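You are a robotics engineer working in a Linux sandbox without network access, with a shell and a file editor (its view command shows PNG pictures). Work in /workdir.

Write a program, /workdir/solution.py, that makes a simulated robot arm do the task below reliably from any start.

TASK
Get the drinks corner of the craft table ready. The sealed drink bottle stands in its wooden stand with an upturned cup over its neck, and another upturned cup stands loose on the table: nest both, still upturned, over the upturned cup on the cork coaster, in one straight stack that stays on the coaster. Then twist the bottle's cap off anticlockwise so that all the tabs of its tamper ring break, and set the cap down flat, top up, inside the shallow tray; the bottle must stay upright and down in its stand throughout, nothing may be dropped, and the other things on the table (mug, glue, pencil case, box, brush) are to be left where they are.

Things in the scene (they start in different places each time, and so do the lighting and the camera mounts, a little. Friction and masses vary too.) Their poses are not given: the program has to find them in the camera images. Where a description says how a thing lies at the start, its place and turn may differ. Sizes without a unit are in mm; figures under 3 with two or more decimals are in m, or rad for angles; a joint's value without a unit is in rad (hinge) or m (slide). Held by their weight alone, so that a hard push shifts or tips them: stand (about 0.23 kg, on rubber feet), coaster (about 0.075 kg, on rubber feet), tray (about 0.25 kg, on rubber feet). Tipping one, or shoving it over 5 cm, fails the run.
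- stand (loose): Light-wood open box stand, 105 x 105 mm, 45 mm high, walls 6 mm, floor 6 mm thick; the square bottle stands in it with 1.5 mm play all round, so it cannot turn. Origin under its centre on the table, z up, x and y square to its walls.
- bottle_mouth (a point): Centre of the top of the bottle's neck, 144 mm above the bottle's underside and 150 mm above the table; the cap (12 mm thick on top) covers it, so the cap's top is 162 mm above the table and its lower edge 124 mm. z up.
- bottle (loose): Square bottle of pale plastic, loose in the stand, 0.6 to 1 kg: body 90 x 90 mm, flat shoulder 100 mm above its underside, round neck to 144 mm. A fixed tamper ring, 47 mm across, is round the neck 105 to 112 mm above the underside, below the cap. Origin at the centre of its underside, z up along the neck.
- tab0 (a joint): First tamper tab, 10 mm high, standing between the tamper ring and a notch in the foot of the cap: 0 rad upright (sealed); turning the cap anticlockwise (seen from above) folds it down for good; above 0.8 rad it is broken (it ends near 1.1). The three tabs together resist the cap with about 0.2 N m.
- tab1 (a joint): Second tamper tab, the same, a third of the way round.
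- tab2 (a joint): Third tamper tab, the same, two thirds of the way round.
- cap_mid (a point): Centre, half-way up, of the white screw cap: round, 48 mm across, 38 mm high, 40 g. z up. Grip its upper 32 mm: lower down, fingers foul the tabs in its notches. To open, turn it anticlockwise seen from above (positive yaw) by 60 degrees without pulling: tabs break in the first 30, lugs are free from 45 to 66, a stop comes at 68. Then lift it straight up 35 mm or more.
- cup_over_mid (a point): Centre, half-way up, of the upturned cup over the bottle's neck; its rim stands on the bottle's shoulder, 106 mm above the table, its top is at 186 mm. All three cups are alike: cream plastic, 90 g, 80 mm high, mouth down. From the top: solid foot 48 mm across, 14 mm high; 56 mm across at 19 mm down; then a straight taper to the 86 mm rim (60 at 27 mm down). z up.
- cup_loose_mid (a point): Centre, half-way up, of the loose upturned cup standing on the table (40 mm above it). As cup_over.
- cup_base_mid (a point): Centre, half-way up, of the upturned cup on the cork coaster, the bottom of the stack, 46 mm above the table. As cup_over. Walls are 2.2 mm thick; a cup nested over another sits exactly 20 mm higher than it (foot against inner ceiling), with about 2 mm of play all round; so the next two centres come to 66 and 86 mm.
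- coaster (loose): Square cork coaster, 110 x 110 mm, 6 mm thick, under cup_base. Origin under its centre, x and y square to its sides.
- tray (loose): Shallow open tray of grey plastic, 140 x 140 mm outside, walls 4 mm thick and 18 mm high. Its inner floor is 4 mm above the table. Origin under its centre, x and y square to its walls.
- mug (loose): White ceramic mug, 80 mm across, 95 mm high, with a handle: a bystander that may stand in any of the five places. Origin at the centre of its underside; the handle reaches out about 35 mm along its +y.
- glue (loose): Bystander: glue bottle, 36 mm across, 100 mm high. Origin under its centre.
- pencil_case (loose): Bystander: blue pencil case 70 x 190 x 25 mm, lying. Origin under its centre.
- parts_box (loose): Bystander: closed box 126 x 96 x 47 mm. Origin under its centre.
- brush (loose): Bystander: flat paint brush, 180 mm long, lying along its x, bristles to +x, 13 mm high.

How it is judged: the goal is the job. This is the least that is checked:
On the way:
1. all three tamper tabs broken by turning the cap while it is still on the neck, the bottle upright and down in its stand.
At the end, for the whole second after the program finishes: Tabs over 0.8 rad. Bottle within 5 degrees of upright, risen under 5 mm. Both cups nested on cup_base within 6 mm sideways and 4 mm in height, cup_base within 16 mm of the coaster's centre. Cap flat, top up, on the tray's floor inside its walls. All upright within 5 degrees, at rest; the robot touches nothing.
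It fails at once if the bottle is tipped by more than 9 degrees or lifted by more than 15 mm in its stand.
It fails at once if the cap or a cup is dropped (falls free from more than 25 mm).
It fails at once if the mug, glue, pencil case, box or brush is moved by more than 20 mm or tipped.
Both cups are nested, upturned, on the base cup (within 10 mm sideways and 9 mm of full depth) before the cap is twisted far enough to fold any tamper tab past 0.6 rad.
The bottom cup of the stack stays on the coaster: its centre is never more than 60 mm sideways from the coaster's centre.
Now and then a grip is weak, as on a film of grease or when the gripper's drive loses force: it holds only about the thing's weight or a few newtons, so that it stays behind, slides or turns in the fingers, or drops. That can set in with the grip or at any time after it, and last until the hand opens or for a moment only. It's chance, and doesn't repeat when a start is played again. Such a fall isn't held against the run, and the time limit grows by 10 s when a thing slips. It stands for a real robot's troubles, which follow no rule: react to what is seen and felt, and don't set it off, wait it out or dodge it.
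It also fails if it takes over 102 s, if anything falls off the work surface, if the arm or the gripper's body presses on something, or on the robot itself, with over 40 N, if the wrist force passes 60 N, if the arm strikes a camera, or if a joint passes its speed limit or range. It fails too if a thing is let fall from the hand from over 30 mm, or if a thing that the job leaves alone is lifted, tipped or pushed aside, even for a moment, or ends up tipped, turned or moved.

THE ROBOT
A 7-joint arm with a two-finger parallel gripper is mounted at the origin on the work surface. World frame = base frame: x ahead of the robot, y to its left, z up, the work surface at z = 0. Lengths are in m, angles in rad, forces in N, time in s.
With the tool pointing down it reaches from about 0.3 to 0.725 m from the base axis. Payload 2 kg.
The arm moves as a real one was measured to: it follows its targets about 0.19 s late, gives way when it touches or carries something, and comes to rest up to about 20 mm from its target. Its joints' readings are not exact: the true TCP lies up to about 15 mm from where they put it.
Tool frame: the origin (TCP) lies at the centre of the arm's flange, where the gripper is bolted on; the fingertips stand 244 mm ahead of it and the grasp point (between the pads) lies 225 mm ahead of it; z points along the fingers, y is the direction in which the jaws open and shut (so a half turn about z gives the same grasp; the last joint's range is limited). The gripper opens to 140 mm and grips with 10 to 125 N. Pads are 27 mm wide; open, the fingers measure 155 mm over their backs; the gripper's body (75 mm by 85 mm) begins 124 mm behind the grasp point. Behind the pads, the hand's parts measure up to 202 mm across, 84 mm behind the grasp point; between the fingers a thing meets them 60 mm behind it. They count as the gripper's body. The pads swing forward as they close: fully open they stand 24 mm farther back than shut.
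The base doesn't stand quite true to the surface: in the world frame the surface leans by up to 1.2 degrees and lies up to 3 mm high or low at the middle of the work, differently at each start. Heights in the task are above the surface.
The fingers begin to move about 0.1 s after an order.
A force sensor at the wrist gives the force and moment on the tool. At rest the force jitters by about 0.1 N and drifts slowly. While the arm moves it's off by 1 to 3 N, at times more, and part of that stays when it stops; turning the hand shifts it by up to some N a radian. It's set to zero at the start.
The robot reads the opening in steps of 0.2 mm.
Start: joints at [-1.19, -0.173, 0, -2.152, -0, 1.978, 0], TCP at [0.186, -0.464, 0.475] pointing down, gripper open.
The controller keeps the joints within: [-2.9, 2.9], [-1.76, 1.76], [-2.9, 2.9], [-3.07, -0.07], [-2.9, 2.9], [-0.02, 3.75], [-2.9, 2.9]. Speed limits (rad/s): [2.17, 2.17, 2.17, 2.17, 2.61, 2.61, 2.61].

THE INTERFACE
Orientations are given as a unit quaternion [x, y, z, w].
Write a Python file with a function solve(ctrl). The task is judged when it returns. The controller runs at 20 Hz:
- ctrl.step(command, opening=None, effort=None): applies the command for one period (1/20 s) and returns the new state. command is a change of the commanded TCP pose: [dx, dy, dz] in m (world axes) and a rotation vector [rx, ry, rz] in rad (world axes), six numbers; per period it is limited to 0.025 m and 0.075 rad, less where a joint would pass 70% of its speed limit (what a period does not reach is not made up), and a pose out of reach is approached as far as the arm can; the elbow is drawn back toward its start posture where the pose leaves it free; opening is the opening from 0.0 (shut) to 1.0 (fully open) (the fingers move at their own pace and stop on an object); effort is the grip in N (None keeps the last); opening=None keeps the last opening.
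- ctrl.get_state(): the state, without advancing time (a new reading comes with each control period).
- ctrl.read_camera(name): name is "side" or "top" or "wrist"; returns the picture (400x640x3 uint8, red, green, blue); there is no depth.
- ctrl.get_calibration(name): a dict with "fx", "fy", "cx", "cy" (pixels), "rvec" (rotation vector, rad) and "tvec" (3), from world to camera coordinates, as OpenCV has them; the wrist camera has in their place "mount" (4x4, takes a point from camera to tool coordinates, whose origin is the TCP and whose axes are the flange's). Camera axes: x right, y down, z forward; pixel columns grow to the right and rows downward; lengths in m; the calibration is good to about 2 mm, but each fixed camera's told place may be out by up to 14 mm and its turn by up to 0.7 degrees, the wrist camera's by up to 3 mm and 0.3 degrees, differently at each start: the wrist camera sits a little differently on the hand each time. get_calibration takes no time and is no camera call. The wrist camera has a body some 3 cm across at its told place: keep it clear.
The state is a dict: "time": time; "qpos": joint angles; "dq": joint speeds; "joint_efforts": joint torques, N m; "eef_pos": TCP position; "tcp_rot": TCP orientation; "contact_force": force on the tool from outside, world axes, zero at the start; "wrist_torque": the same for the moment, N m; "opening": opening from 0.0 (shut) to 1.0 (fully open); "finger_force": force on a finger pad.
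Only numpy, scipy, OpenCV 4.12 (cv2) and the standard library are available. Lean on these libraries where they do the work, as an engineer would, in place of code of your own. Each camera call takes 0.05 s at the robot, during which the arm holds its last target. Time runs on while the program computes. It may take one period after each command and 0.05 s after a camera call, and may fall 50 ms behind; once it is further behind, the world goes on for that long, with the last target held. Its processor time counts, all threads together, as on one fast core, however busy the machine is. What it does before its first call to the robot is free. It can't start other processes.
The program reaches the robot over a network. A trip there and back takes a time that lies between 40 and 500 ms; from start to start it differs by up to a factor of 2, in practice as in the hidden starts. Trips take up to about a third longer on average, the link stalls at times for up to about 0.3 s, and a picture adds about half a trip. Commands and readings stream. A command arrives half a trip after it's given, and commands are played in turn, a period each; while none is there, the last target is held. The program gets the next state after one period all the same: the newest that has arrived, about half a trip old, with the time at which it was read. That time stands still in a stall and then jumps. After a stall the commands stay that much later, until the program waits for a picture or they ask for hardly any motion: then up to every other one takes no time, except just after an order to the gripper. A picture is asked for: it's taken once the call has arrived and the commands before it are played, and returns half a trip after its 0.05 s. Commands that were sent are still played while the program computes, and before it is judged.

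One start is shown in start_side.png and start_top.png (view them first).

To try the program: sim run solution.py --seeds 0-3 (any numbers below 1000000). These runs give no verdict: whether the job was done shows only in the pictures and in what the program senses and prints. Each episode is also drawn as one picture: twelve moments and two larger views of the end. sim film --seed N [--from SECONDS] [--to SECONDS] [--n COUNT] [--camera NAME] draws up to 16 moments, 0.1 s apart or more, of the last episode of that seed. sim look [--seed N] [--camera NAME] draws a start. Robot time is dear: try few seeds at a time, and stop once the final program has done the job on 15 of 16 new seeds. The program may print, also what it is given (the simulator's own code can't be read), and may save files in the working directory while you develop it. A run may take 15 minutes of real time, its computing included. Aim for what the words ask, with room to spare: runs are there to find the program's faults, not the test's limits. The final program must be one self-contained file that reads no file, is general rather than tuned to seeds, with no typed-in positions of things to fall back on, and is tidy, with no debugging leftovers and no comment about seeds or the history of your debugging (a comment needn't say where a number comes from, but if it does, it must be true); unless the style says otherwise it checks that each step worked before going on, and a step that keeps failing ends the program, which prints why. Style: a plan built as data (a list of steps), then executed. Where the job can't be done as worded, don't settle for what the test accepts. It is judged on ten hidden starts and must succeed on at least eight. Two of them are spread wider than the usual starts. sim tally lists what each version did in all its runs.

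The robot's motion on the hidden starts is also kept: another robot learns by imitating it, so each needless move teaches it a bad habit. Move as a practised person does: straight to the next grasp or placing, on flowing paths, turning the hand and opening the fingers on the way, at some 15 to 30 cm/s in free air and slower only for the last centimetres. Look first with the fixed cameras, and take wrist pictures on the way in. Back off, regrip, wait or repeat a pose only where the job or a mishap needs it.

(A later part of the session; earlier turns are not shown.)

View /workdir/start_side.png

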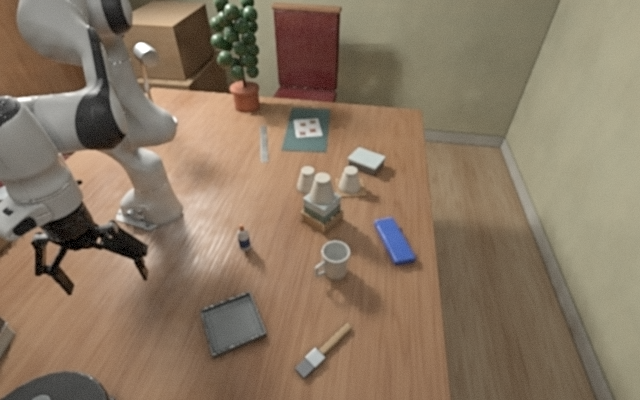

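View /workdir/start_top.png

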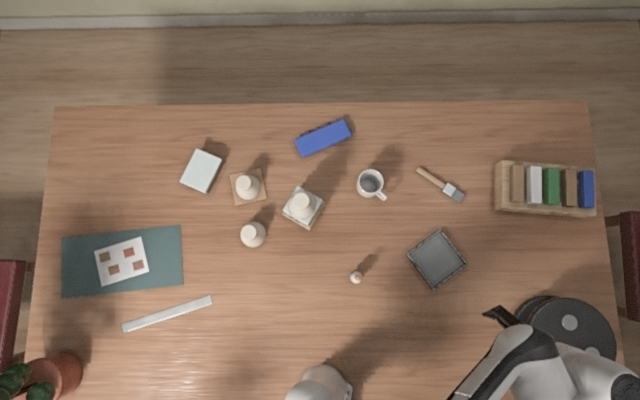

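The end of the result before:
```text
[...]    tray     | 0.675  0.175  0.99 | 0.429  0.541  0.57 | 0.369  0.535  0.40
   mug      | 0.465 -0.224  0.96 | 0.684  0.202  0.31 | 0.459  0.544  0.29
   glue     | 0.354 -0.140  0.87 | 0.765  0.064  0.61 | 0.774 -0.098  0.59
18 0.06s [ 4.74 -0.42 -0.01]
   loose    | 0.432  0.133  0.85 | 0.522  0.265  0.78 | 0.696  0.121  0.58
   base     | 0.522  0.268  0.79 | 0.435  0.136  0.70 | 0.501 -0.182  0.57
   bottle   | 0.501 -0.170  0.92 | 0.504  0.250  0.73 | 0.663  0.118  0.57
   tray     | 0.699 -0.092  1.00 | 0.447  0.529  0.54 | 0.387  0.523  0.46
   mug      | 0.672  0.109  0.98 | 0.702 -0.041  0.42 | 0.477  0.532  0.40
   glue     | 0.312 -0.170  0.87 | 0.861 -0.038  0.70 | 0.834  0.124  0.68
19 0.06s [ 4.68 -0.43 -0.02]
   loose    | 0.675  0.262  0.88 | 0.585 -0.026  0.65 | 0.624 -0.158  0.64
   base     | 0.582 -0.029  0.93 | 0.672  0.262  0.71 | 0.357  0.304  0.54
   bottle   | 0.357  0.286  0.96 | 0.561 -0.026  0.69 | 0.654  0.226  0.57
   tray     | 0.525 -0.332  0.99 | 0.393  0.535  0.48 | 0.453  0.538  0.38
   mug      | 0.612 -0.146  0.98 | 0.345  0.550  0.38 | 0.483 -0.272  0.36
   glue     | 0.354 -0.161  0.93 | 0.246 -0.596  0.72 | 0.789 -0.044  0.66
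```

```bash
cd /workdir; cat > dev/exp1.py <<'E'
import numpy as np, pickle, sys
sys.path.insert(0,'/workdir/dev')
from scipy.spatial.transform import Rotation as Rot
def down(yaw): return Rot.from_euler('z',yaw)*Rot.from_euler('x',np.pi)
def solve(ctrl):
    log=[];pics=[]
    s=ctrl.get_state(); p=np.array([0.186,-0.464,0.475]); yaw=-1.19
    cur={'p':p,'yaw':yaw}
    def step(p,yaw,op=None,ef=None):
        s=ctrl.step(np.r_[p-cur['p'],0,0,yaw-cur['yaw']],op,ef); cur['p']=p; cur['yaw']=yaw
        log.append((p.copy(),yaw,s))
    def move(p1,y1,T,op=None):
        p0,y0=cur['p'],cur['yaw']; n=int(T*20)
        for i in range(1,n+1):
            u=i/n; u=u**3*(10-15*u+6*u*u); step(p0+(np.array(p1)-p0)*u,y0+(y1-y0)*u,op)
    def hold(T,op=None):
        for i in range(int(T*20)): step(cur['p'],cur['yaw'],op)
    def pic():
        a=ctrl.get_state(); im=ctrl.read_camera('wrist'); pics.append((a,ctrl.get_state(),im))
    pic()
    move([.546,-.011,.186+.244+.08],0,3.0,0.6); hold(1.5); pic()
    move([.546,-.011,.186+.244+.03],0,.8); hold(1.); pic()
    move([.546,-.011,.186+.244+.03],1.05,1.5); hold(1.); pic()
    move([.678,.217,.186+.244+.03],0.3,2.0); hold(1.); pic()
    move([.678,.217,.086+.244+.04],0.3,1.2); hold(1.); pic()
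    for d in ([.005,0,0],[.005,0,0],[-.005,0,0],[-.005,0,0],[-.005,0,0],[0,.005,0],[0,.005,0],[0,-.005,0],[0,-.005,0],[0,-.005,0]):
        move(cur['p']+d,.3,.25); hold(.5)
    pic()
    move([.66,.217,.186+.244+.05],0.3,1.2,0.34);
    move([.357,.274,.244+.15],0.6,2.0); hold(1.); pic()
    hold(1,0.0); pic()
    pickle.dump((log,pics,ctrl.get_calibration('wrist')),open('/workdir/data/exp1.pkl','wb'))
E
sim run dev/exp1.py --seeds 1
cat > dev/an1.py <<'E'
import pickle,numpy as np,cv2
from scipy.spatial.transform import Rotation as Rot
def down(yaw): return Rot.from_euler('z',yaw)*Rot.from_euler('x',np.pi)
np.set_printoptions(precision=1,suppress=True,linewidth=200,floatmode='fixed')
log,pics,cal=pickle.load(open('/workdir/data/exp1.pkl','rb'))
for i,(p,y,s) in enumerate(log):
    if i%4==0:
        R=Rot.from_quat(s['tcp_rot']); e=(R*down(y).inv()).as_rotvec()
        tip=s['eef_pos']+R.apply([0,0,.244])-(p-[0,0,.244])
        print(i,'%.3f'%s['time'],p*1e3,'e',(s['eef_pos']-p)*1e3,'rot',np.degrees(e),'tip',tip*1e3,'F',s['contact_force'],'Tz %.3f op %.3f'%(s['wrist_torque'][2],s['opening']))
ims=[p[2][...,::-1] for p in pics]
cv2.imwrite('/workdir/pics/r.png',np.vstack([np.hstack(ims[i:i+3]) for i in (0,3,6)]))
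E
python3 dev/an1.py
```

View /workdir/pics/r.png

```text
seed 1: ran (30.59 s)
  peaks (forces smoothed over 0.04 s; joint_speed as a share of its limit): {'wrist_N': 0.96, 'joint_speed': 0.49}
seed 1 drawn, picture: /workdir/pics/film_21_1.png
1 run
0 0.233 [ 186.0 -464.0  475.0] e [-0.1 -0.4 -1.7] rot [ 0.2  0.1 -0.0] tip [-0.4  0.4 -1.7] F [ 0.0 -0.2  0.0] Tz -0.001 op 1.000
4 0.408 [ 187.8 -461.7  475.2] e [-1.9 -2.7 -1.9] rot [ 0.2  0.1 -0.3] tip [-2.2 -1.9 -1.9] F [-0.0 -0.0  0.1] Tz 0.001 op 1.000
8 0.633 [ 195.6 -451.9  475.9] e [ -9.7 -12.5  -2.7] rot [ 0.2  0.1 -1.8] tip [-10.0 -11.6  -2.7] F [-0.0  0.0 -0.3] Tz 0.007 op 0.632
12 0.833 [ 211.7 -431.6  477.5] e [-24.1 -31.9  -4.7] rot [ 0.2  0.1 -4.7] tip [-24.6 -30.9  -4.7] F [-0.7 -0.1  0.2] Tz -0.000 op 0.599
16 1.033 [ 237.0 -399.8  480.0] e [-38.0 -56.8  -9.4] rot [ 0.4  0.3 -8.0] tip [-39.3 -54.9  -9.3] F [-0.7 -1.1  0.6] Tz -0.007 op 0.599
20 1.233 [ 270.7 -357.5  483.2] e [-49.8 -79.1 -12.3] rot [  0.3   0.6 -11.1] tip [-52.3 -77.6 -12.3] F [-0.7 -0.2 -0.3] Tz -0.005 op 0.599
24 1.408 [ 310.8 -307.0  487.1] e [ -63.6 -100.3  -13.2] rot [ -0.0   0.5 -14.3] tip [ -65.6 -100.1  -13.2] F [ 0.4 -0.3 -0.3] Tz -0.006 op 0.599
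28 1.617 [ 354.8 -251.6  491.4] e [ -69.3 -108.4  -13.0] rot [ -0.1   0.3 -15.9] tip [ -70.4 -108.8  -13.0] F [-0.5  1.2 -0.7] Tz 0.003 op 0.599
32 1.833 [ 399.5 -195.3  495.8] e [ -68.7 -105.2  -12.2] rot [ -0.2   0.1 -16.0] tip [ -69.3 -106.2  -12.2] F [0.3 0.6 1.2] Tz -0.001 op 0.599
36 2.033 [ 441.9 -141.9  499.9] e [-68.6 -98.8 -13.0] rot [ -0.5  -0.1 -15.7] tip [ -68.3 -100.9  -13.0] F [0.9 1.2 0.3] Tz 0.022 op 0.599
40 2.233 [479.1 -95.2 503.5] e [-69.4 -84.6 -14.4] rot [ -0.9  -0.4 -14.3] tip [-68.4 -88.7 -14.3] F [ 2.2  1.6 -0.8] Tz 0.025 op 0.599
44 2.433 [508.7 -57.9 506.4] e [-64.6 -67.1 -10.5] rot [ -1.3  -1.1 -12.1] tip [-60.6 -73.3 -10.4] F [0.2 0.9 0.0] Tz 0.034 op 0.599
48 2.617 [529.5 -31.8 508.4] e [-54.9 -51.9  -8.9] rot [-0.6 -1.4 -9.9] tip [-49.0 -54.9  -8.8] F [1.6 2.2 1.1] Tz 0.037 op 0.599
52 2.833 [541.2 -17.0 509.5] e [-36.5 -30.3  -8.1] rot [ 0.1 -1.4 -6.5] tip [-30.5 -30.0  -8.0] F [1.1 2.3 0.3] Tz 0.044 op 0.599
56 3.017 [545.6 -11.5 510.0] e [-22.2 -15.5  -7.6] rot [ 0.4 -1.2 -3.9] tip [-17.0 -14.1  -7.5] F [1.2 2.2 0.0] Tz 0.046 op 0.599
60 3.233 [546.0 -11.0 510.0] e [-9.4 -1.9 -7.2] rot [ 0.5 -1.0 -1.6] tip [-4.9  0.3 -7.2] F [ 1.4  2.5 -0.4] Tz 0.046 op 0.599
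64 3.433 [546.0 -11.0 510.0] e [-4.8  1.7 -6.9] rot [ 0.6 -0.9 -0.9] tip [-0.7  4.4 -6.9] F [0.6 2.2 0.2] Tz 0.039 op 0.599
68 3.625 [546.0 -11.0 510.0] e [-4.0  0.9 -6.6] rot [ 0.7 -0.9 -0.9] tip [-0.1  3.8 -6.5] F [ 0.9  2.1 -0.2] Tz 0.039 op 0.599
72 3.833 [546.0 -11.0 510.0] e [-4.1  0.6 -6.3] rot [ 0.7 -0.9 -0.9] tip [-0.3  3.6 -6.3] F [ 0.7  2.3 -0.3] Tz 0.037 op 0.599
76 4.033 [546.0 -11.0 510.0] e [-4.1  0.8 -6.2] rot [ 0.7 -0.9 -0.8] tip [-0.3  3.8 -6.1] F [ 0.7  2.1 -0.2] Tz 0.037 op 0.599
80 4.225 [546.0 -11.0 510.0] e [-4.1  0.7 -6.2] rot [ 0.7 -0.9 -0.8] tip [-0.3  3.8 -6.2] F [ 0.7  2.3 -0.4] Tz 0.048 op 0.599
84 4.425 [546.0 -11.0 510.0] e [-4.1  0.6 -6.3] rot [ 0.8 -0.9 -0.7] tip [-0.3  3.9 -6.2] F [ 0.6  2.2 -0.3] Tz 0.044 op 0.599
88 4.625 [546.0 -11.0 510.0] e [-4.1  0.6 -6.3] rot [ 0.8 -0.9 -0.7] tip [-0.3  3.9 -6.2] F [ 0.6  2.2 -0.3] Tz 0.047 op 0.599
92 5.067 [546.0 -11.0 507.6] e [-4.1  0.6 -3.8] rot [ 0.8 -0.9 -0.6] tip [-0.3  4.0 -3.8] F [ 0.5  2.0 -0.1] Tz 0.046 op 0.599
96 5.292 [546.0 -11.0 490.8] e [-4.1  0.6 12.8] rot [ 0.8 -0.9 -0.6] tip [-0.3  4.0 12.9] F [ 0.3  2.3 -0.0] Tz 0.042 op 0.599
100 5.483 [546.0 -11.0 469.0] e [-3.4  0.5 32.5] rot [ 0.9 -0.7 -0.5] tip [-0.6  4.1 32.6] F [0.5 2.2 0.5] Tz 0.035 op 0.599
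104 5.700 [546.0 -11.0 460.1] e [-1.2 -0.0 27.1] rot [ 1.0  0.3 -0.5] tip [-2.6  4.2 27.2] F [0.5 1.7 0.4] Tz 0.041 op 0.599
108 5.900 [546.0 -11.0 460.0] e [ 0.4 -0.4  5.4] rot [ 1.0  0.8 -0.4] tip [-3.0  4.1  5.5] F [ 0.4  2.4 -0.6] Tz 0.037 op 0.599
112 6.092 [546.0 -11.0 460.0] e [ 0.8 -0.4 -3.5] rot [ 1.1  1.0 -0.4] tip [-3.6  4.2 -3.4] F [ 1.0  2.1 -0.5] Tz 0.037 op 0.599
116 6.308 [546.0 -11.0 460.0] e [ 0.9 -0.2 -3.5] rot [ 1.1  1.0 -0.3] tip [-3.2  4.4 -3.4] F [0.7 2.0 0.2] Tz 0.036 op 0.599
120 6.500 [546.0 -11.0 460.0] e [ 0.9 -0.2 -3.5] rot [ 1.1  1.0 -0.3] tip [-3.1  4.4 -3.4] F [0.5 2.0 0.1] Tz 0.033 op 0.599
124 6.708 [546.0 -11.0 460.0] e [ 0.9 -0.2 -3.4] rot [ 1.1  0.9 -0.3] tip [-3.1  4.4 -3.4] F [0.4 2.2 0.1] Tz 0.036 op 0.599
128 7.200 [546.0 -11.0 460.0] e [ 0.9 -0.2 -3.4] rot [ 1.1  1.0 -0.8] tip [-3.1  4.4 -3.4] F [0.5 2.0 0.1] Tz 0.036 op 0.599
132 7.367 [546.0 -11.0 460.0] e [ 0.9 -0.2 -3.4] rot [ 1.0  1.0 -5.5] tip [-3.1  4.4 -3.4] F [0.5 2.1 0.2] Tz 0.037 op 0.599
136 7.567 [546.0 -11.0 460.0] e [ 0.9  0.3 -3.4] rot [  0.8   1.1 -15.5] tip [-3.1  4.4 -3.4] F [0.3 2.0 0.1] Tz 0.024 op 0.599
140 7.800 [546.0 -11.0 460.0] e [ 0.9  1.0 -3.4] rot [  0.7   1.1 -23.3] tip [-3.1  4.9 -3.4] F [0.4 2.0 0.8] Tz 0.019 op 0.599
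144 7.983 [546.0 -11.0 460.0] e [ 0.9  0.6 -3.4] rot [  0.7   1.1 -27.3] tip [-3.1  4.5 -3.3] F [0.6 2.3 0.7] Tz 0.036 op 0.599
148 8.200 [546.0 -11.0 460.0] e [ 0.9  0.2 -3.4] rot [  0.7   1.1 -22.6] tip [-3.1  4.2 -3.3] F [ 0.3  3.5 -0.3] Tz 0.057 op 0.599
152 8.383 [546.0 -11.0 460.0] e [ 0.9  0.2 -3.4] rot [  0.8   1.1 -15.1] tip [-3.1  4.2 -3.3] F [-0.2  3.1  0.7] Tz 0.064 op 0.599
156 8.592 [546.0 -11.0 460.0] e [ 0.9  0.2 -3.4] rot [ 0.9  1.0 -6.0] tip [-3.1  4.3 -3.3] F [-0.5  3.4 -0.0] Tz 0.059 op 0.599
160 8.800 [546.0 -11.0 460.0] e [ 0.9  0.5 -3.4] rot [ 0.9  1.0 -2.1] tip [-3.1  4.5 -3.3] F [-0.6  3.3  0.0] Tz 0.063 op 0.599
164 8.958 [546.0 -11.0 460.0] e [ 0.9  0.7 -3.4] rot [ 0.9  1.0 -1.5] tip [-3.1  4.8 -3.3] F [-0.8  3.3  0.1] Tz 0.052 op 0.599
168 9.192 [546.0 -11.0 460.0] e [ 0.9  0.8 -3.4] rot [ 0.9  1.0 -1.3] tip [-3.1  4.9 -3.3] F [-0.5  3.1  0.2] Tz 0.051 op 0.599
172 9.400 [546.0 -11.0 460.0] e [ 0.9  0.8 -3.4] rot [ 1.0  1.0 -1.3] tip [-3.1  4.9 -3.3] F [-0.5  3.1  0.1] Tz 0.049 op 0.599
176 9.875 [546.0 -11.0 460.0] e [ 0.9  0.8 -3.4] rot [ 1.0  1.0 -1.3] tip [-3.1  4.9 -3.3] F [-0.6  3.3  0.3] Tz 0.044 op 0.599
180 10.083 [548.1  -7.3 460.0] e [-1.2 -2.8 -3.4] rot [ 1.0  0.9 -0.6] tip [-5.2  1.3 -3.3] F [-0.5  3.1  0.4] Tz 0.052 op 0.599
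184 10.275 [556.4   7.0 460.0] e [ -9.5 -16.9  -3.4] rot [1.0 0.9 2.1] tip [-13.5 -12.8  -3.3] F [-0.5  2.9  0.0] Tz 0.046 op 0.599
188 10.483 [572.1  34.1 460.0] e [-25.0 -40.0  -3.4] rot [1.0 0.9 7.4] tip [-29.0 -35.9  -3.3] F [-0.1  2.7  0.6] Tz 0.065 op 0.599
192 10.683 [593.7  71.4 460.0] e [-42.5 -62.8  -3.6] rot [ 1.1  0.7 11.8] tip [-45.9 -58.6  -3.6] F [-1.3  1.6  0.1] Tz 0.067 op 0.599
196 10.875 [618.2 113.7 460.0] e [-53.1 -76.7  -3.0] rot [ 1.1  0.2 14.6] tip [-54.5 -72.0  -3.0] F [-0.8  2.5  0.2] Tz 0.050 op 0.599
200 11.075 [641.7 154.3 460.0] e [-54.9 -77.6  -3.3] rot [ 1.1 -0.7 15.3] tip [-52.8 -72.4  -3.3] F [-1.1  2.8  1.2] Tz 0.058 op 0.599
204 11.283 [660.6 187.0 460.0] e [-48.8 -66.0  -4.3] rot [ 1.2 -0.9 13.4] tip [-45.6 -60.6  -4.2] F [0.3 3.2 0.2] Tz 0.037 op 0.599
208 11.483 [672.7 207.8 460.0] e [-38.2 -47.5  -4.6] rot [ 1.2 -0.7 10.2] tip [-35.6 -42.0  -4.6] F [ 0.4  3.1 -0.3] Tz 0.043 op 0.599
212 11.642 [677.5 216.1 460.0] e [-27.9 -30.5  -5.2] rot [ 1.3 -0.5  7.2] tip [-26.0 -24.6  -5.1] F [0.5 2.5 0.2] Tz 0.035 op 0.599
216 11.883 [678.0 217.0 460.0] e [-11.9  -8.0  -6.6] rot [ 1.4 -0.2  2.9] tip [-11.1  -1.8  -6.5] F [0.6 3.3 0.3] Tz 0.038 op 0.599
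220 12.083 [678.0 217.0 460.0] e [-5.1 -2.3 -7.2] rot [ 1.3 -0.2  1.6] tip [-4.3  3.5 -7.1] F [ 0.9  2.5 -0.3] Tz 0.041 op 0.599
224 12.283 [678.0 217.0 460.0] e [-2.9 -2.5 -6.5] rot [ 1.2 -0.2  1.3] tip [-1.9  2.6 -6.5] F [0.5 2.5 0.0] Tz 0.046 op 0.599
228 12.450 [678.0 217.0 460.0] e [-2.6 -2.9 -5.8] rot [ 1.1 -0.3  1.2] tip [-1.4  1.8 -5.7] F [0.4 2.3 0.5] Tz 0.039 op 0.599
232 12.683 [678.0 217.0 460.0] e [-2.6 -2.7 -5.6] rot [ 1.0 -0.3  1.2] tip [-1.2  1.4 -5.6] F [0.3 2.6 0.5] Tz 0.049 op 0.599
236 13.150 [678.0 217.0 459.9] e [-2.6 -2.7 -5.6] rot [ 0.7 -0.4  1.2] tip [-0.9  0.4 -5.6] F [0.2 2.5 0.3] Tz 0.048 op 0.599
240 13.358 [678.0 217.0 454.2] e [-2.6 -2.6  0.1] rot [ 0.7 -0.4  1.2] tip [-0.9  0.3  0.2] F [0.4 2.5 0.4] Tz 0.048 op 0.599
244 13.567 [678.0 217.0 435.2] e [-2.4 -2.7 18.5] rot [ 0.6 -0.4  1.2] tip [-0.8 -0.0 18.5] F [0.4 2.5 0.7] Tz 0.048 op 0.599
248 13.758 [678.0 217.0 408.0] e [-1.5 -2.4 39.9] rot [0.4 0.1 1.1] tip [-1.8 -0.6 39.9] F [0.8 2.7 0.7] Tz 0.042 op 0.599
252 13.967 [678.0 217.0 383.7] e [ 0.5 -1.7 44.1] rot [0.2 0.6 1.1] tip [-2.0 -0.8 44.1] F [0.3 3.0 0.9] Tz 0.044 op 0.599
256 14.167 [678.0 217.0 371.4] e [ 1.9 -1.2 26.9] rot [0.1 0.8 1.1] tip [-1.4 -0.7 26.9] F [1.1 2.6 1.2] Tz 0.049 op 0.599
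260 14.367 [678.0 217.0 370.0] e [ 2.0 -1.1  4.7] rot [0.0 0.9 1.1] tip [-2.0 -1.0  4.7] F [ 0.2  2.6 -0.5] Tz 0.047 op 0.599
264 14.558 [678.0 217.0 370.0] e [ 1.5 -1.3 -3.9] rot [-0.0  1.0  1.1] tip [-2.6 -1.5 -3.9] F [ 0.4  2.9 -0.5] Tz 0.043 op 0.599
268 14.758 [678.0 217.0 370.0] e [ 1.6 -1.3 -4.1] rot [-0.0  0.9  1.1] tip [-2.0 -1.5 -4.0] F [0.7 2.9 0.1] Tz 0.053 op 0.599
272 14.950 [678.0 217.0 370.0] e [ 1.6 -1.2 -4.1] rot [-0.1  0.8  1.1] tip [-1.9 -1.6 -4.0] F [0.6 2.7 0.0] Tz 0.049 op 0.599
276 15.158 [678.0 217.0 370.0] e [ 1.6 -1.2 -4.1] rot [-0.1  0.8  1.1] tip [-1.8 -1.8 -4.1] F [0.5 2.7 0.2] Tz 0.044 op 0.599
280 15.683 [678.3 217.0 370.0] e [ 1.3 -1.2 -4.1] rot [-0.2  0.8  1.1] tip [-2.0 -2.2 -4.1] F [ 0.5  2.6 -0.1] Tz 0.047 op 0.599
284 15.867 [683.0 217.0 370.0] e [-3.4 -1.2 -4.1] rot [-0.2  0.8  1.1] tip [-6.7 -2.2 -4.1] F [ 0.5  2.4 -0.1] Tz 0.046 op 0.599
288 16.050 [683.0 217.0 370.0] e [-3.2 -1.6 -4.1] rot [-0.3  0.8  1.1] tip [-6.5 -2.7 -4.1] F [ 0.2  2.6 -0.0] Tz 0.044 op 0.599
292 16.275 [683.0 217.0 370.0] e [-2.9 -2.6 -4.1] rot [-0.3  0.8  1.0] tip [-6.1 -4.0 -4.1] F [0.4 2.5 0.1] Tz 0.045 op 0.599
296 16.483 [684.6 217.0 370.0] e [-4.5 -2.7 -4.1] rot [-0.3  0.8  1.0] tip [-7.7 -4.1 -4.1] F [0.2 2.3 0.2] Tz 0.050 op 0.599
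300 16.658 [688.0 217.0 370.0] e [-7.9 -2.7 -4.1] rot [-0.3  0.8  1.0] tip [-11.1  -4.1  -4.1] F [0.4 2.7 0.0] Tz 0.041 op 0.599
304 16.883 [688.0 217.0 370.0] e [-7.0 -3.2 -3.8] rot [-0.4  0.6  0.9] tip [-9.7 -4.7 -3.8] F [0.4 2.4 0.0] Tz 0.045 op 0.599
308 17.075 [688.0 217.0 370.0] e [-5.5 -3.4 -3.8] rot [-0.4  0.5  0.9] tip [-7.8 -4.9 -3.8] F [ 0.4  2.3 -0.1] Tz 0.036 op 0.599
312 17.275 [684.6 217.0 370.0] e [-1.8 -3.3 -4.1] rot [-0.3  0.5  0.9] tip [-4.0 -4.8 -4.1] F [0.1 2.7 0.3] Tz 0.042 op 0.599
316 17.458 [683.0 217.0 370.0] e [-0.1 -3.3 -4.1] rot [-0.4  0.5  0.9] tip [-2.3 -4.8 -4.1] F [0.4 2.5 0.2] Tz 0.046 op 0.599
320 17.683 [683.0 217.0 370.0] e [-0.5 -2.2 -4.1] rot [-0.4  0.5  1.0] tip [-2.6 -3.7 -4.1] F [ 0.1  2.7 -0.1] Tz 0.041 op 0.599
324 17.858 [683.0 217.0 370.0] e [-0.7 -1.6 -4.1] rot [-0.4  0.5  1.0] tip [-2.8 -3.2 -4.1] F [0.5 3.0 0.1] Tz 0.055 op 0.599
328 18.075 [678.3 217.0 370.0] e [ 4.1 -1.8 -4.1] rot [-0.4  0.5  1.0] tip [ 2.0 -3.5 -4.1] F [0.4 3.0 0.3] Tz 0.048 op 0.599
332 18.242 [678.0 217.0 370.0] e [ 4.4 -1.8 -4.1] rot [-0.4  0.5  1.0] tip [ 2.3 -3.4 -4.1] F [0.5 2.7 0.3] Tz 0.044 op 0.599
336 18.475 [678.0 217.0 370.0] e [ 3.7 -0.4 -4.7] rot [-0.4  0.6  1.1] tip [ 1.4 -2.2 -4.7] F [0.2 2.5 0.2] Tz 0.046 op 0.599
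340 18.675 [677.7 217.0 370.0] e [ 3.9 -0.3 -4.9] rot [-0.4  0.6  1.1] tip [ 1.4 -2.1 -4.9] F [ 0.4  2.4 -0.1] Tz 0.042 op 0.599
344 18.883 [673.0 217.0 370.0] e [ 8.7 -0.5 -4.9] rot [-0.4  0.6  1.1] tip [ 6.2 -2.4 -4.9] F [0.5 2.4 0.1] Tz 0.039 op 0.599
348 19.058 [673.0 217.0 370.0] e [ 8.2 -0.2 -5.9] rot [-0.4  0.6  1.1] tip [ 5.6 -2.1 -5.9] F [ 0.5  2.2 -0.0] Tz 0.037 op 0.599
352 19.267 [673.0 217.0 370.0] e [ 7.0  0.8 -8.2] rot [-0.5  0.7  1.2] tip [ 4.0 -1.3 -8.2] F [ 0.6  2.2 -0.1] Tz 0.040 op 0.599
356 19.467 [673.0 218.6 370.0] e [ 6.7 -0.9 -8.1] rot [-0.5  0.7  1.2] tip [ 3.7 -2.9 -8.1] F [0.7 2.1 0.0] Tz 0.038 op 0.599
360 19.683 [673.0 222.0 370.0] e [ 6.6 -4.5 -7.7] rot [-0.5  0.7  1.2] tip [ 3.7 -6.5 -7.7] F [ 0.5  2.1 -0.1] Tz 0.036 op 0.599
364 19.858 [673.0 222.0 370.0] e [ 5.9 -2.5 -7.7] rot [-0.4  0.7  1.3] tip [ 3.0 -4.4 -7.7] F [ 0.7  2.0 -0.3] Tz 0.039 op 0.599
368 20.075 [673.0 222.0 370.0] e [ 5.0  0.4 -7.7] rot [-0.4  0.7  1.4] tip [ 2.0 -1.5 -7.7] F [ 0.3  2.3 -0.1] Tz 0.040 op 0.599
372 20.283 [673.0 225.4 370.0] e [ 5.1 -3.2 -7.7] rot [-0.5  0.7  1.4] tip [ 2.1 -5.2 -7.7] F [ 0.3  2.3 -0.3] Tz 0.037 op 0.599
376 20.467 [673.0 227.0 370.0] e [ 5.1 -4.9 -7.7] rot [-0.5  0.7  1.4] tip [ 2.2 -6.9 -7.7] F [ 0.6  2.1 -0.4] Tz 0.044 op 0.599
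380 20.675 [673.0 227.0 370.0] e [ 4.1 -1.9 -7.7] rot [-0.5  0.7  1.4] tip [ 1.2 -4.0 -7.7] F [0.6 2.1 0.2] Tz 0.036 op 0.599
384 20.867 [673.0 227.0 370.0] e [ 3.5 -0.1 -7.7] rot [-0.5  0.7  1.4] tip [ 0.6 -2.1 -7.7] F [0.4 2.0 0.1] Tz 0.034 op 0.599
388 21.075 [673.0 222.3 370.0] e [ 3.6  4.4 -7.7] rot [-0.5  0.7  1.4] tip [ 0.7  2.4 -7.7] F [0.4 2.0 0.2] Tz 0.029 op 0.599
392 21.267 [673.0 222.0 370.0] e [ 3.7  4.3 -7.7] rot [-0.5  0.7  1.4] tip [ 0.8  2.1 -7.7] F [ 0.6  2.5 -0.1] Tz 0.042 op 0.599
396 21.483 [673.0 222.0 370.0] e [ 4.6  1.5 -7.8] rot [-0.6  0.6  1.1] tip [ 2.0 -1.2 -7.7] F [ 0.4  2.5 -0.0] Tz 0.046 op 0.599
400 21.683 [673.0 221.7 370.0] e [ 4.8  1.4 -7.8] rot [-0.7  0.6  1.1] tip [ 2.1 -1.5 -7.7] F [0.6 2.7 0.3] Tz 0.048 op 0.599
404 21.875 [673.0 217.0 370.0] e [ 4.8  6.1 -7.8] rot [-0.7  0.6  1.1] tip [ 2.1  3.3 -7.7] F [0.7 2.6 0.2] Tz 0.051 op 0.599
408 22.067 [673.0 217.0 370.0] e [ 5.2  4.9 -7.8] rot [-0.7  0.6  1.0] tip [ 2.6  1.9 -7.7] F [1.1 2.8 0.2] Tz 0.045 op 0.599
412 22.267 [673.0 217.0 370.0] e [ 5.8  2.9 -7.8] rot [-0.8  0.6  0.8] tip [ 3.4 -0.6 -7.7] F [ 0.9  2.4 -0.0] Tz 0.042 op 0.599
416 22.475 [673.0 215.4 370.0] e [ 5.8  4.4 -7.8] rot [-0.8  0.6  0.8] tip [ 3.4  0.9 -7.7] F [0.7 2.7 0.1] Tz 0.048 op 0.599
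420 22.667 [673.0 212.0 370.0] e [ 5.8  7.8 -7.8] rot [-0.8  0.6  0.8] tip [ 3.4  4.3 -7.7] F [0.7 2.6 0.1] Tz 0.046 op 0.599
424 22.883 [673.0 212.0 370.0] e [ 5.8  6.0 -7.9] rot [-0.9  0.6  0.7] tip [ 3.5  2.1 -7.9] F [0.7 2.9 0.2] Tz 0.051 op 0.599
428 23.083 [673.0 212.0 370.0] e [ 5.7  4.1 -7.8] rot [-1.0  0.5  0.5] tip [ 3.4 -0.1 -7.7] F [0.5 3.1 0.2] Tz 0.049 op 0.599
432 23.567 [672.8 212.1 371.8] e [ 5.7  4.0 -9.5] rot [-1.0  0.5  0.5] tip [ 3.4 -0.2 -9.5] F [0.4 3.0 0.2] Tz 0.057 op 0.599
436 23.783 [671.0 212.8 386.7] e [  7.4   3.3 -24.3] rot [-1.0  0.5  0.5] tip [  5.2  -0.9 -24.3] F [0.6 3.0 0.0] Tz 0.047 op 0.381
440 23.967 [667.5 214.1 416.4] e [ 10.8   1.9 -50.7] rot [-0.9  0.3  0.5] tip [  9.7  -2.0 -50.6] F [ 0.9  3.2 -0.4] Tz 0.049 op 0.340
444 24.183 [663.6 215.6 449.7] e [ 12.8  -0.3 -66.5] rot [-0.6 -0.6  0.5] tip [ 15.4  -2.8 -66.5] F [ 0.7  2.6 -0.2] Tz 0.047 op 0.340
448 24.367 [660.8 216.7 472.9] e [ 10.4  -2.9 -61.0] rot [-0.6 -0.7  0.4] tip [ 13.2  -5.3 -61.0] F [ 0.8  2.5 -1.1] Tz 0.045 op 0.340
452 24.575 [660.0 217.0 479.9] e [  5.5  -3.4 -31.1] rot [-0.4 -0.8  0.5] tip [  9.0  -5.3 -31.1] F [0.3 2.3 0.2] Tz 0.040 op 0.340
456 24.775 [658.9 217.2 479.7] e [  3.5  -2.7 -10.3] rot [-0.4 -0.9  0.6] tip [  7.4  -4.4 -10.3] F [0.9 2.6 0.4] Tz 0.039 op 0.340
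460 24.975 [647.7 219.3 476.5] e [14.3 -4.5 -4.1] rot [-0.4 -0.9 -0.0] tip [17.9 -6.3 -4.0] F [ 0.7  2.3 -0.6] Tz 0.041 op 0.340
464 25.150 [620.1 224.5 468.7] e [41.6 -9.1  3.7] rot [-0.4 -0.8 -1.6] tip [ 45.1 -10.9   3.7] F [1.0 2.2 0.3] Tz 0.039 op 0.340
468 25.375 [576.6 232.7 456.3] e [ 76.2 -12.1  10.5] rot [-0.6  0.1 -3.4] tip [ 75.6 -14.8  10.6] F [ 0.9  2.5 -0.2] Tz 0.045 op 0.340
472 25.558 [522.7 242.8 441.0] e [108.0 -13.9  18.5] rot [-0.6  0.6 -5.1] tip [105.4 -16.4  18.6] F [ 1.6  2.2 -0.2] Tz 0.044 op 0.340
476 25.767 [466.5 253.4 425.1] e [121.2 -11.6  23.1] rot [-0.6  0.9 -5.8] tip [117.3 -13.8  23.1] F [ 0.8  3.0 -0.2] Tz 0.053 op 0.340
480 25.975 [416.9 262.7 411.0] e [113.2  -7.1  22.1] rot [-0.8  1.2 -5.2] tip [108.1 -10.3  22.2] F [ 0.6  3.0 -0.3] Tz 0.044 op 0.340
484 26.183 [380.9 269.5 400.8] e [88.0 -2.4 15.9] rot [-1.0  1.4 -3.6] tip [82.1 -6.5 16.0] F [ 0.4  2.8 -0.3] Tz 0.051 op 0.340
488 26.375 [361.9 273.1 395.4] e [58.2  0.6  8.2] rot [-1.1  1.4 -1.8] tip [52.1 -3.9  8.3] F [-0.6  3.0 -0.9] Tz 0.047 op 0.340
492 26.583 [357.0 274.0 394.0] e [26.5  2.4 -0.1] rot [-1.1  1.3  0.1] tip [20.9 -2.4 -0.0] F [-0.4  3.3 -0.5] Tz 0.047 op 0.340
496 26.775 [357.0 274.0 394.0] e [10.2  1.8 -4.1] rot [-1.1  1.1  1.0] tip [ 5.5 -2.8 -4.0] F [-0.4  2.7  0.2] Tz 0.047 op 0.340
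500 26.967 [357.0 274.0 394.0] e [ 5.9  1.0 -4.9] rot [-1.1  0.9  1.3] tip [ 1.9 -3.6 -4.8] F [ 0.0  2.8 -0.3] Tz 0.040 op 0.340
504 27.175 [357.0 274.0 394.0] e [ 5.5  1.1 -5.0] rot [-1.0  0.9  1.3] tip [ 1.7 -3.3 -4.9] F [ 0.4  2.8 -0.1] Tz 0.040 op 0.340
508 27.375 [357.0 274.0 394.0] e [ 5.3  1.4 -4.9] rot [-1.0  0.9  1.3] tip [ 1.5 -2.8 -4.8] F [ 0.2  2.9 -0.3] Tz 0.047 op 0.340
512 27.583 [357.0 274.0 394.0] e [ 5.3  1.4 -4.8] rot [-0.9  1.0  1.3] tip [ 1.2 -2.5 -4.8] F [ 0.2  2.9 -0.2] Tz 0.050 op 0.340
516 28.117 [357.0 274.0 394.0] e [ 5.2  1.5 -4.8] rot [-0.8  1.1  1.2] tip [ 0.6 -1.8 -4.7] F [ 0.4  3.0 -0.1] Tz 0.040 op 0.340
520 28.300 [357.0 274.0 394.0] e [ 5.1  1.5 -4.8] rot [-0.7  1.1  1.2] tip [ 0.6 -1.7 -4.7] F [ 0.6  3.0 -0.2] Tz 0.041 op 0.166
524 28.475 [357.0 274.0 394.0] e [ 5.1  1.5 -4.8] rot [-0.7  1.1  1.2] tip [ 0.4 -1.5 -4.7] F [ 0.7  2.8 -0.1] Tz 0.045 op 0.000
528 28.708 [357.0 274.0 394.0] e [ 5.1  1.5 -4.7] rot [-0.6  1.1  1.2] tip [ 0.2 -1.2 -4.7] F [ 0.4  2.8 -0.4] Tz 0.044 op 0.000
532 28.908 [357.0 274.0 394.0] e [ 5.0  1.6 -4.7] rot [-0.6  1.2  1.2] tip [ 0.0 -1.0 -4.7] F [ 0.4  2.7 -0.2] Tz 0.044 op 0.000
```

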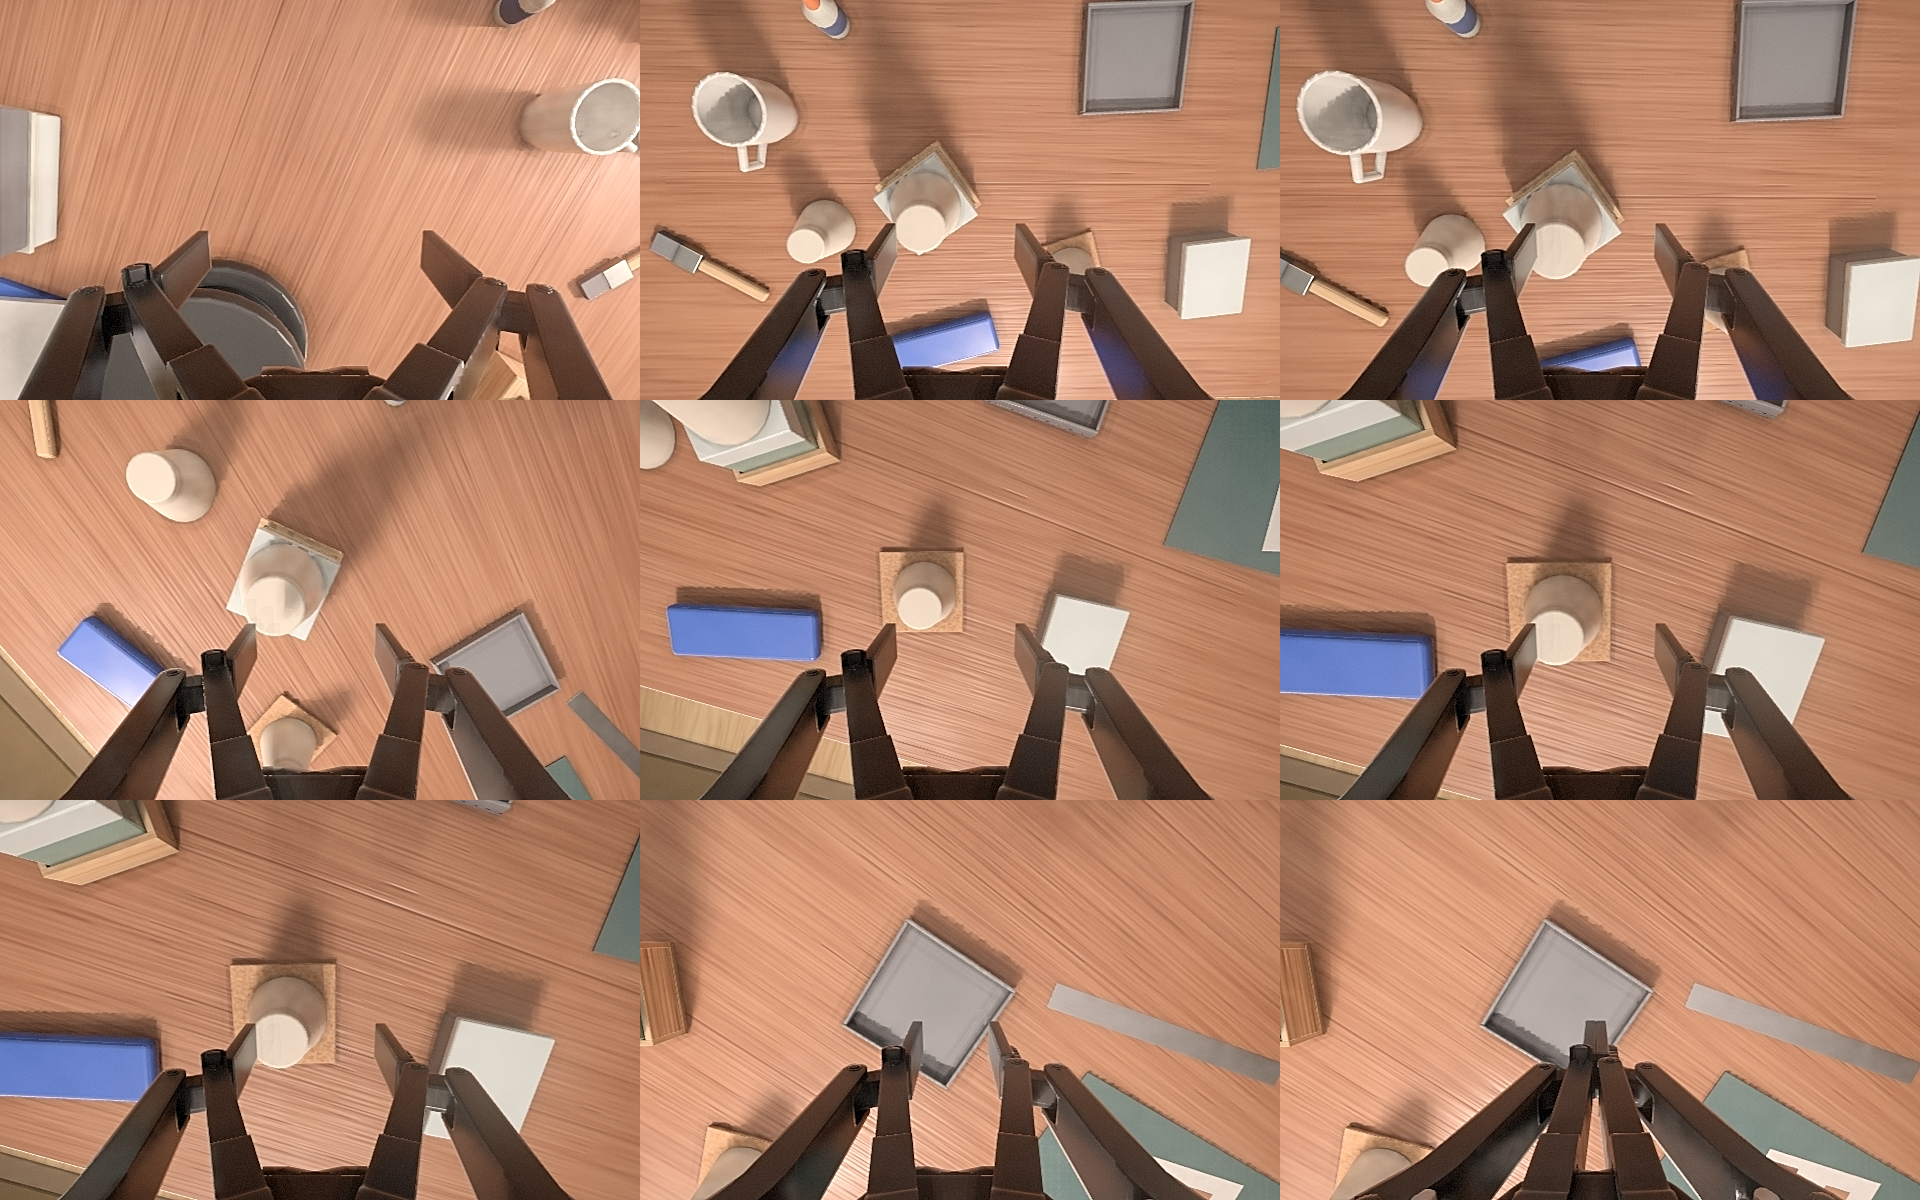

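```bash
cd /workdir; cat > dev/kin.py <<'E'
import numpy as np
from scipy.spatial.transform import Rotation as Rot
DH=[(0,.333,0),(0,0,-np.pi/2),(0,.316,np.pi/2),(.0825,0,np.pi/2),(-.0825,.384,-np.pi/2),(0,0,np.pi/2),(.088,.107,np.pi/2)]
def fk(q):
    T=np.eye(4); ax=[];o=[]
    for (a,d,al),t in zip(DH,q):
        ca,sa,c,s=np.cos(al),np.sin(al),np.cos(t),np.sin(t)
        T=T@np.array([[c,-s,0,a],[s*ca,c*ca,-sa,-d*sa],[s*sa,c*sa,ca,d*ca],[0,0,0,1]])
        ax.append(T[:3,2]);o.append(T[:3,3])
    ax=np.array(ax);o=np.array(o)
    return T,np.vstack([np.cross(ax,T[:3,3]-o).T,ax.T])
Q0=np.array([-1.19,-0.173,0,-2.152,0,1.978,0])
def down(yaw): return Rot.from_euler('z',yaw)*Rot.from_euler('x',np.pi)
def ik(q,p,R,g):
    T,J=fk(q); N=np.eye(7)-np.linalg.pinv(J)@J
    q=q+N@(g*(Q0-q))
    for _ in range(3):
        T,J=fk(q); e=np.r_[p-T[:3,3],(R*Rot.from_matrix(T[:3,:3]).inv()).as_rotvec()]
        q=q+np.linalg.pinv(J)@e
    return q
E
cat > dev/an2.py <<'E'
import pickle,sys;sys.path.insert(0,'dev')
from kin import *
np.set_printoptions(precision=3,suppress=True,linewidth=200,floatmode='fixed')
log,pics,cal=pickle.load(open('/workdir/data/exp1.pkl','rb'))
print(fk(Q0)[0])
for i in (0,100,300,500):
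    s=log[i][2]; T=fk(s['qpos'])[0]; print((T[:3,3]-s['eef_pos'])*1e3,(Rot.from_matrix(T[:3,:3]).inv()*Rot.from_quat(s['tcp_rot'])).as_rotvec())
for i in range(0,len(log),10): print(i,log[i][2]['qpos'],log[i][2]['joint_efforts'])
E
python3 dev/an2.py
```

```text
[[ 0.372 -0.928 -0.000  0.186]
 [-0.928 -0.372  0.001 -0.464]
 [-0.001  0.000 -1.000  0.475]
 [ 0.000  0.000  0.000  1.000]]
[-0.000  0.000 -0.034] [ 0.000  0.000 -0.000]
[ 0.000  0.001 -0.034] [ 0.000  0.000 -0.000]
[-0.000 -0.000 -0.034] [0.000 0.000 0.000]
[-0.001 -0.001 -0.034] [ 0.000  0.000 -0.000]
0 [-1.190 -0.171 -0.000 -2.153  0.000  1.978  0.000] [  0.412 -26.093   0.277  24.239   0.676   2.674  -0.047]
10 [-1.190 -0.171  0.000 -2.153 -0.000  1.978 -0.000] [  1.222 -26.428   1.154  24.063   0.719   2.562  -0.176]
20 [-1.139 -0.201  0.035 -2.189  0.001  1.978 -0.001] [  1.661 -27.822   1.693  24.034   1.437   2.035  -0.537]
30 [-0.979 -0.329  0.148 -2.288  0.047  1.962 -0.023] [  0.938 -21.740  -0.399  24.138   1.346   1.786  -0.482]
40 [-0.740 -0.362  0.294 -2.288  0.096  1.950 -0.027] [ -0.032 -17.273  -3.030  26.437   1.303   1.943  -0.394]
50 [-0.549 -0.227  0.388 -2.129  0.093  1.942 -0.027] [ -0.226 -21.186  -2.709  25.989  -0.356   1.831  -0.371]
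60 [-0.434 -0.087  0.395 -1.981  0.046  1.918 -0.027] [  0.056 -26.355  -2.345  26.134  -0.290   1.832  -0.314]
70 [-0.369 -0.068  0.339 -1.960  0.037  1.911 -0.027] [  0.681 -27.319  -1.124  26.291  -0.231   1.839  -0.356]
80 [-0.314 -0.067  0.285 -1.960  0.034  1.910 -0.027] [  0.641 -27.875  -1.124  26.305  -0.253   1.845  -0.302]
90 [-0.246 -0.066  0.219 -1.959  0.031  1.910 -0.027] [  0.585 -28.508  -0.952  26.251  -0.235   1.873  -0.223]
100 [-0.229 -0.061  0.202 -1.959  0.029  1.910 -0.027] [  0.640 -27.761  -0.991  24.231  -0.236   2.436  -0.186]
110 [-0.196 -0.018  0.172 -2.013  0.023  1.978 -0.027] [  0.708 -31.845  -0.568  25.161  -0.270   3.288  -0.097]
120 [-0.169 -0.016  0.145 -2.017  0.023  1.984 -0.027] [  0.687 -31.374  -0.576  24.475  -0.302   3.220  -0.083]
130 [-0.141 -0.016  0.118 -2.017  0.022  1.984 -0.027] [  0.673 -31.509  -0.609  24.466  -0.257   3.225  -0.119]
140 [-0.124 -0.016  0.104 -2.017  0.019  1.984 -0.148] [  0.560 -31.529  -0.724  24.437  -0.250   3.204  -0.593]
150 [-0.105 -0.016  0.083 -2.017  0.019  1.984 -0.696] [  0.556 -31.586  -0.661  24.428  -0.201   3.175  -0.428]
160 [-0.089 -0.016  0.068 -2.017  0.019  1.984 -1.042] [  0.696 -31.616  -0.541  24.395  -0.276   3.127  -0.496]
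170 [-0.080 -0.016  0.059 -2.017  0.019  1.984 -1.056] [  0.688 -31.656  -0.569  24.374  -0.311   3.149  -0.554]
180 [-0.071 -0.016  0.050 -2.017  0.019  1.984 -1.056] [  0.690 -31.649  -0.549  24.419  -0.273   3.147  -0.547]
190 [-0.053 -0.014  0.049 -2.016  0.019  1.987 -1.030] [  1.662 -30.358   1.478  26.319   0.071   3.321   0.589]
200 [ 0.050  0.112  0.082 -1.864  0.012  1.987 -0.647] [  0.586 -34.705   1.343  26.118  -0.305   1.814   0.535]
210 [ 0.189  0.355  0.091 -1.531 -0.012  1.899 -0.182] [ -0.354 -43.455   0.554  26.111  -0.295   1.811   0.456]
220 [ 0.251  0.504  0.075 -1.308 -0.016  1.821 -0.007] [ -0.005 -48.044   0.755  26.302  -0.017   1.812   0.502]
230 [ 0.260  0.513  0.062 -1.290 -0.016  1.812 -0.004] [  0.449 -47.537   0.837  26.277   0.312   1.841   0.534]
240 [ 0.270  0.513  0.050 -1.289 -0.016  1.812 -0.004] [  0.395 -47.643   0.624  26.298   0.568   1.838   0.471]
250 [ 0.275  0.530  0.044 -1.294 -0.016  1.817 -0.004] [  0.447 -47.177   0.592  23.717   0.701   3.351   0.497]
260 [ 0.279  0.574  0.037 -1.390 -0.016  1.948 -0.004] [  0.482 -50.981   0.658  25.312   0.812   3.318   0.453]
270 [ 0.283  0.578  0.032 -1.405 -0.016  1.969 -0.004] [  0.415 -50.064   0.486  24.380   0.937   3.218   0.421]
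280 [ 0.287  0.578  0.027 -1.405 -0.016  1.969 -0.004] [  0.410 -50.038   0.415  24.394   1.028   3.214   0.404]
290 [ 0.287  0.578  0.024 -1.405 -0.016  1.969 -0.004] [  0.444 -49.502   0.460  25.449   1.135   3.148   0.358]
300 [ 0.288  0.578  0.023 -1.405 -0.016  1.969 -0.004] [  0.409 -49.431   0.338  25.535   1.212   3.146   0.330]
310 [ 0.288  0.585  0.020 -1.394 -0.016  1.969 -0.004] [  0.451 -49.347   0.307  26.066   1.231   2.901   0.273]
320 [ 0.290  0.586  0.020 -1.394 -0.016  1.969 -0.004] [  0.331 -49.913   0.186  24.941   1.262   2.971   0.354]
330 [ 0.292  0.586  0.019 -1.394 -0.016  1.969 -0.004] [  0.495 -49.979   0.328  24.797   1.276   2.986   0.345]
340 [ 0.295  0.586  0.018 -1.395 -0.016  1.969 -0.004] [  0.360 -50.740   0.262  24.087   1.295   3.116   0.403]
350 [ 0.296  0.585  0.018 -1.403 -0.015  1.974 -0.004] [  0.326 -52.298   0.175  24.301   1.352   3.234   0.456]
360 [ 0.297  0.583  0.017 -1.408 -0.015  1.976 -0.004] [  0.672 -51.864   0.412  24.103   1.349   3.179   0.438]
370 [ 0.305  0.583  0.017 -1.408 -0.014  1.976 -0.001] [  0.230 -51.750   0.143  24.340   1.294   3.174   0.516]
380 [ 0.309  0.583  0.016 -1.408 -0.014  1.976  0.004] [  0.147 -51.569   0.242  24.675   1.297   3.158   0.528]
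390 [ 0.312  0.583  0.016 -1.408 -0.014  1.976  0.006] [  0.211 -51.589   0.166  24.692   1.305   3.163   0.530]
400 [ 0.312  0.583  0.009 -1.408 -0.014  1.976  0.006] [ -0.188 -51.793   0.163  24.376   1.303   3.185   0.372]
410 [ 0.312  0.583  0.004 -1.408 -0.014  1.976  0.006] [ -0.554 -51.988   0.228  24.058   1.347   3.192   0.191]
420 [ 0.312  0.583  0.003 -1.408 -0.013  1.976  0.006] [ -0.719 -52.002   0.020  24.038   1.334   3.191   0.224]
430 [ 0.312  0.577 -0.003 -1.417 -0.013  1.980  0.006] [ -1.219 -51.852   0.024  24.040   1.310   3.201   0.083]
440 [ 0.312  0.572 -0.003 -1.417 -0.013  1.980  0.006] [ -0.880 -53.189   0.252  25.239   1.328   2.557   0.090]
450 [ 0.313  0.489 -0.003 -1.383 -0.011  1.882  0.006] [  0.629 -48.096   1.319  25.323   1.342   1.638   0.191]
460 [ 0.317  0.459 -0.003 -1.327 -0.011  1.798  0.006] [  0.438 -47.619   1.176  25.777   1.317   1.880   0.272]
470 [ 0.332  0.413  0.006 -1.416 -0.011  1.817  0.006] [  0.751 -48.915   1.646  24.195   1.073   3.185   0.076]
480 [ 0.396  0.127  0.056 -1.897 -0.011  1.999  0.006] [ -0.051 -38.089   0.807  24.003   1.299   3.176   0.107]
490 [ 0.486 -0.137  0.113 -2.308  0.016  2.141  0.006] [ -0.581 -27.169  -0.824  23.784   1.261   3.302   0.434]
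500 [ 0.526 -0.221  0.120 -2.425  0.026  2.181  0.006] [  0.286 -24.115  -1.454  22.942   1.189   3.207   0.504]
510 [ 0.534 -0.222  0.113 -2.426  0.026  2.182  0.007] [  0.405 -24.210  -1.757  22.779   0.961   3.171   0.529]
520 [ 0.555 -0.222  0.093 -2.426  0.026  2.182  0.009] [  0.434 -24.247  -1.626  22.790   0.698   3.170   0.535]
530 [ 0.568 -0.222  0.080 -2.426  0.026  2.182  0.011] [  0.413 -24.278  -1.543  22.743   0.503   3.196   0.531]
```

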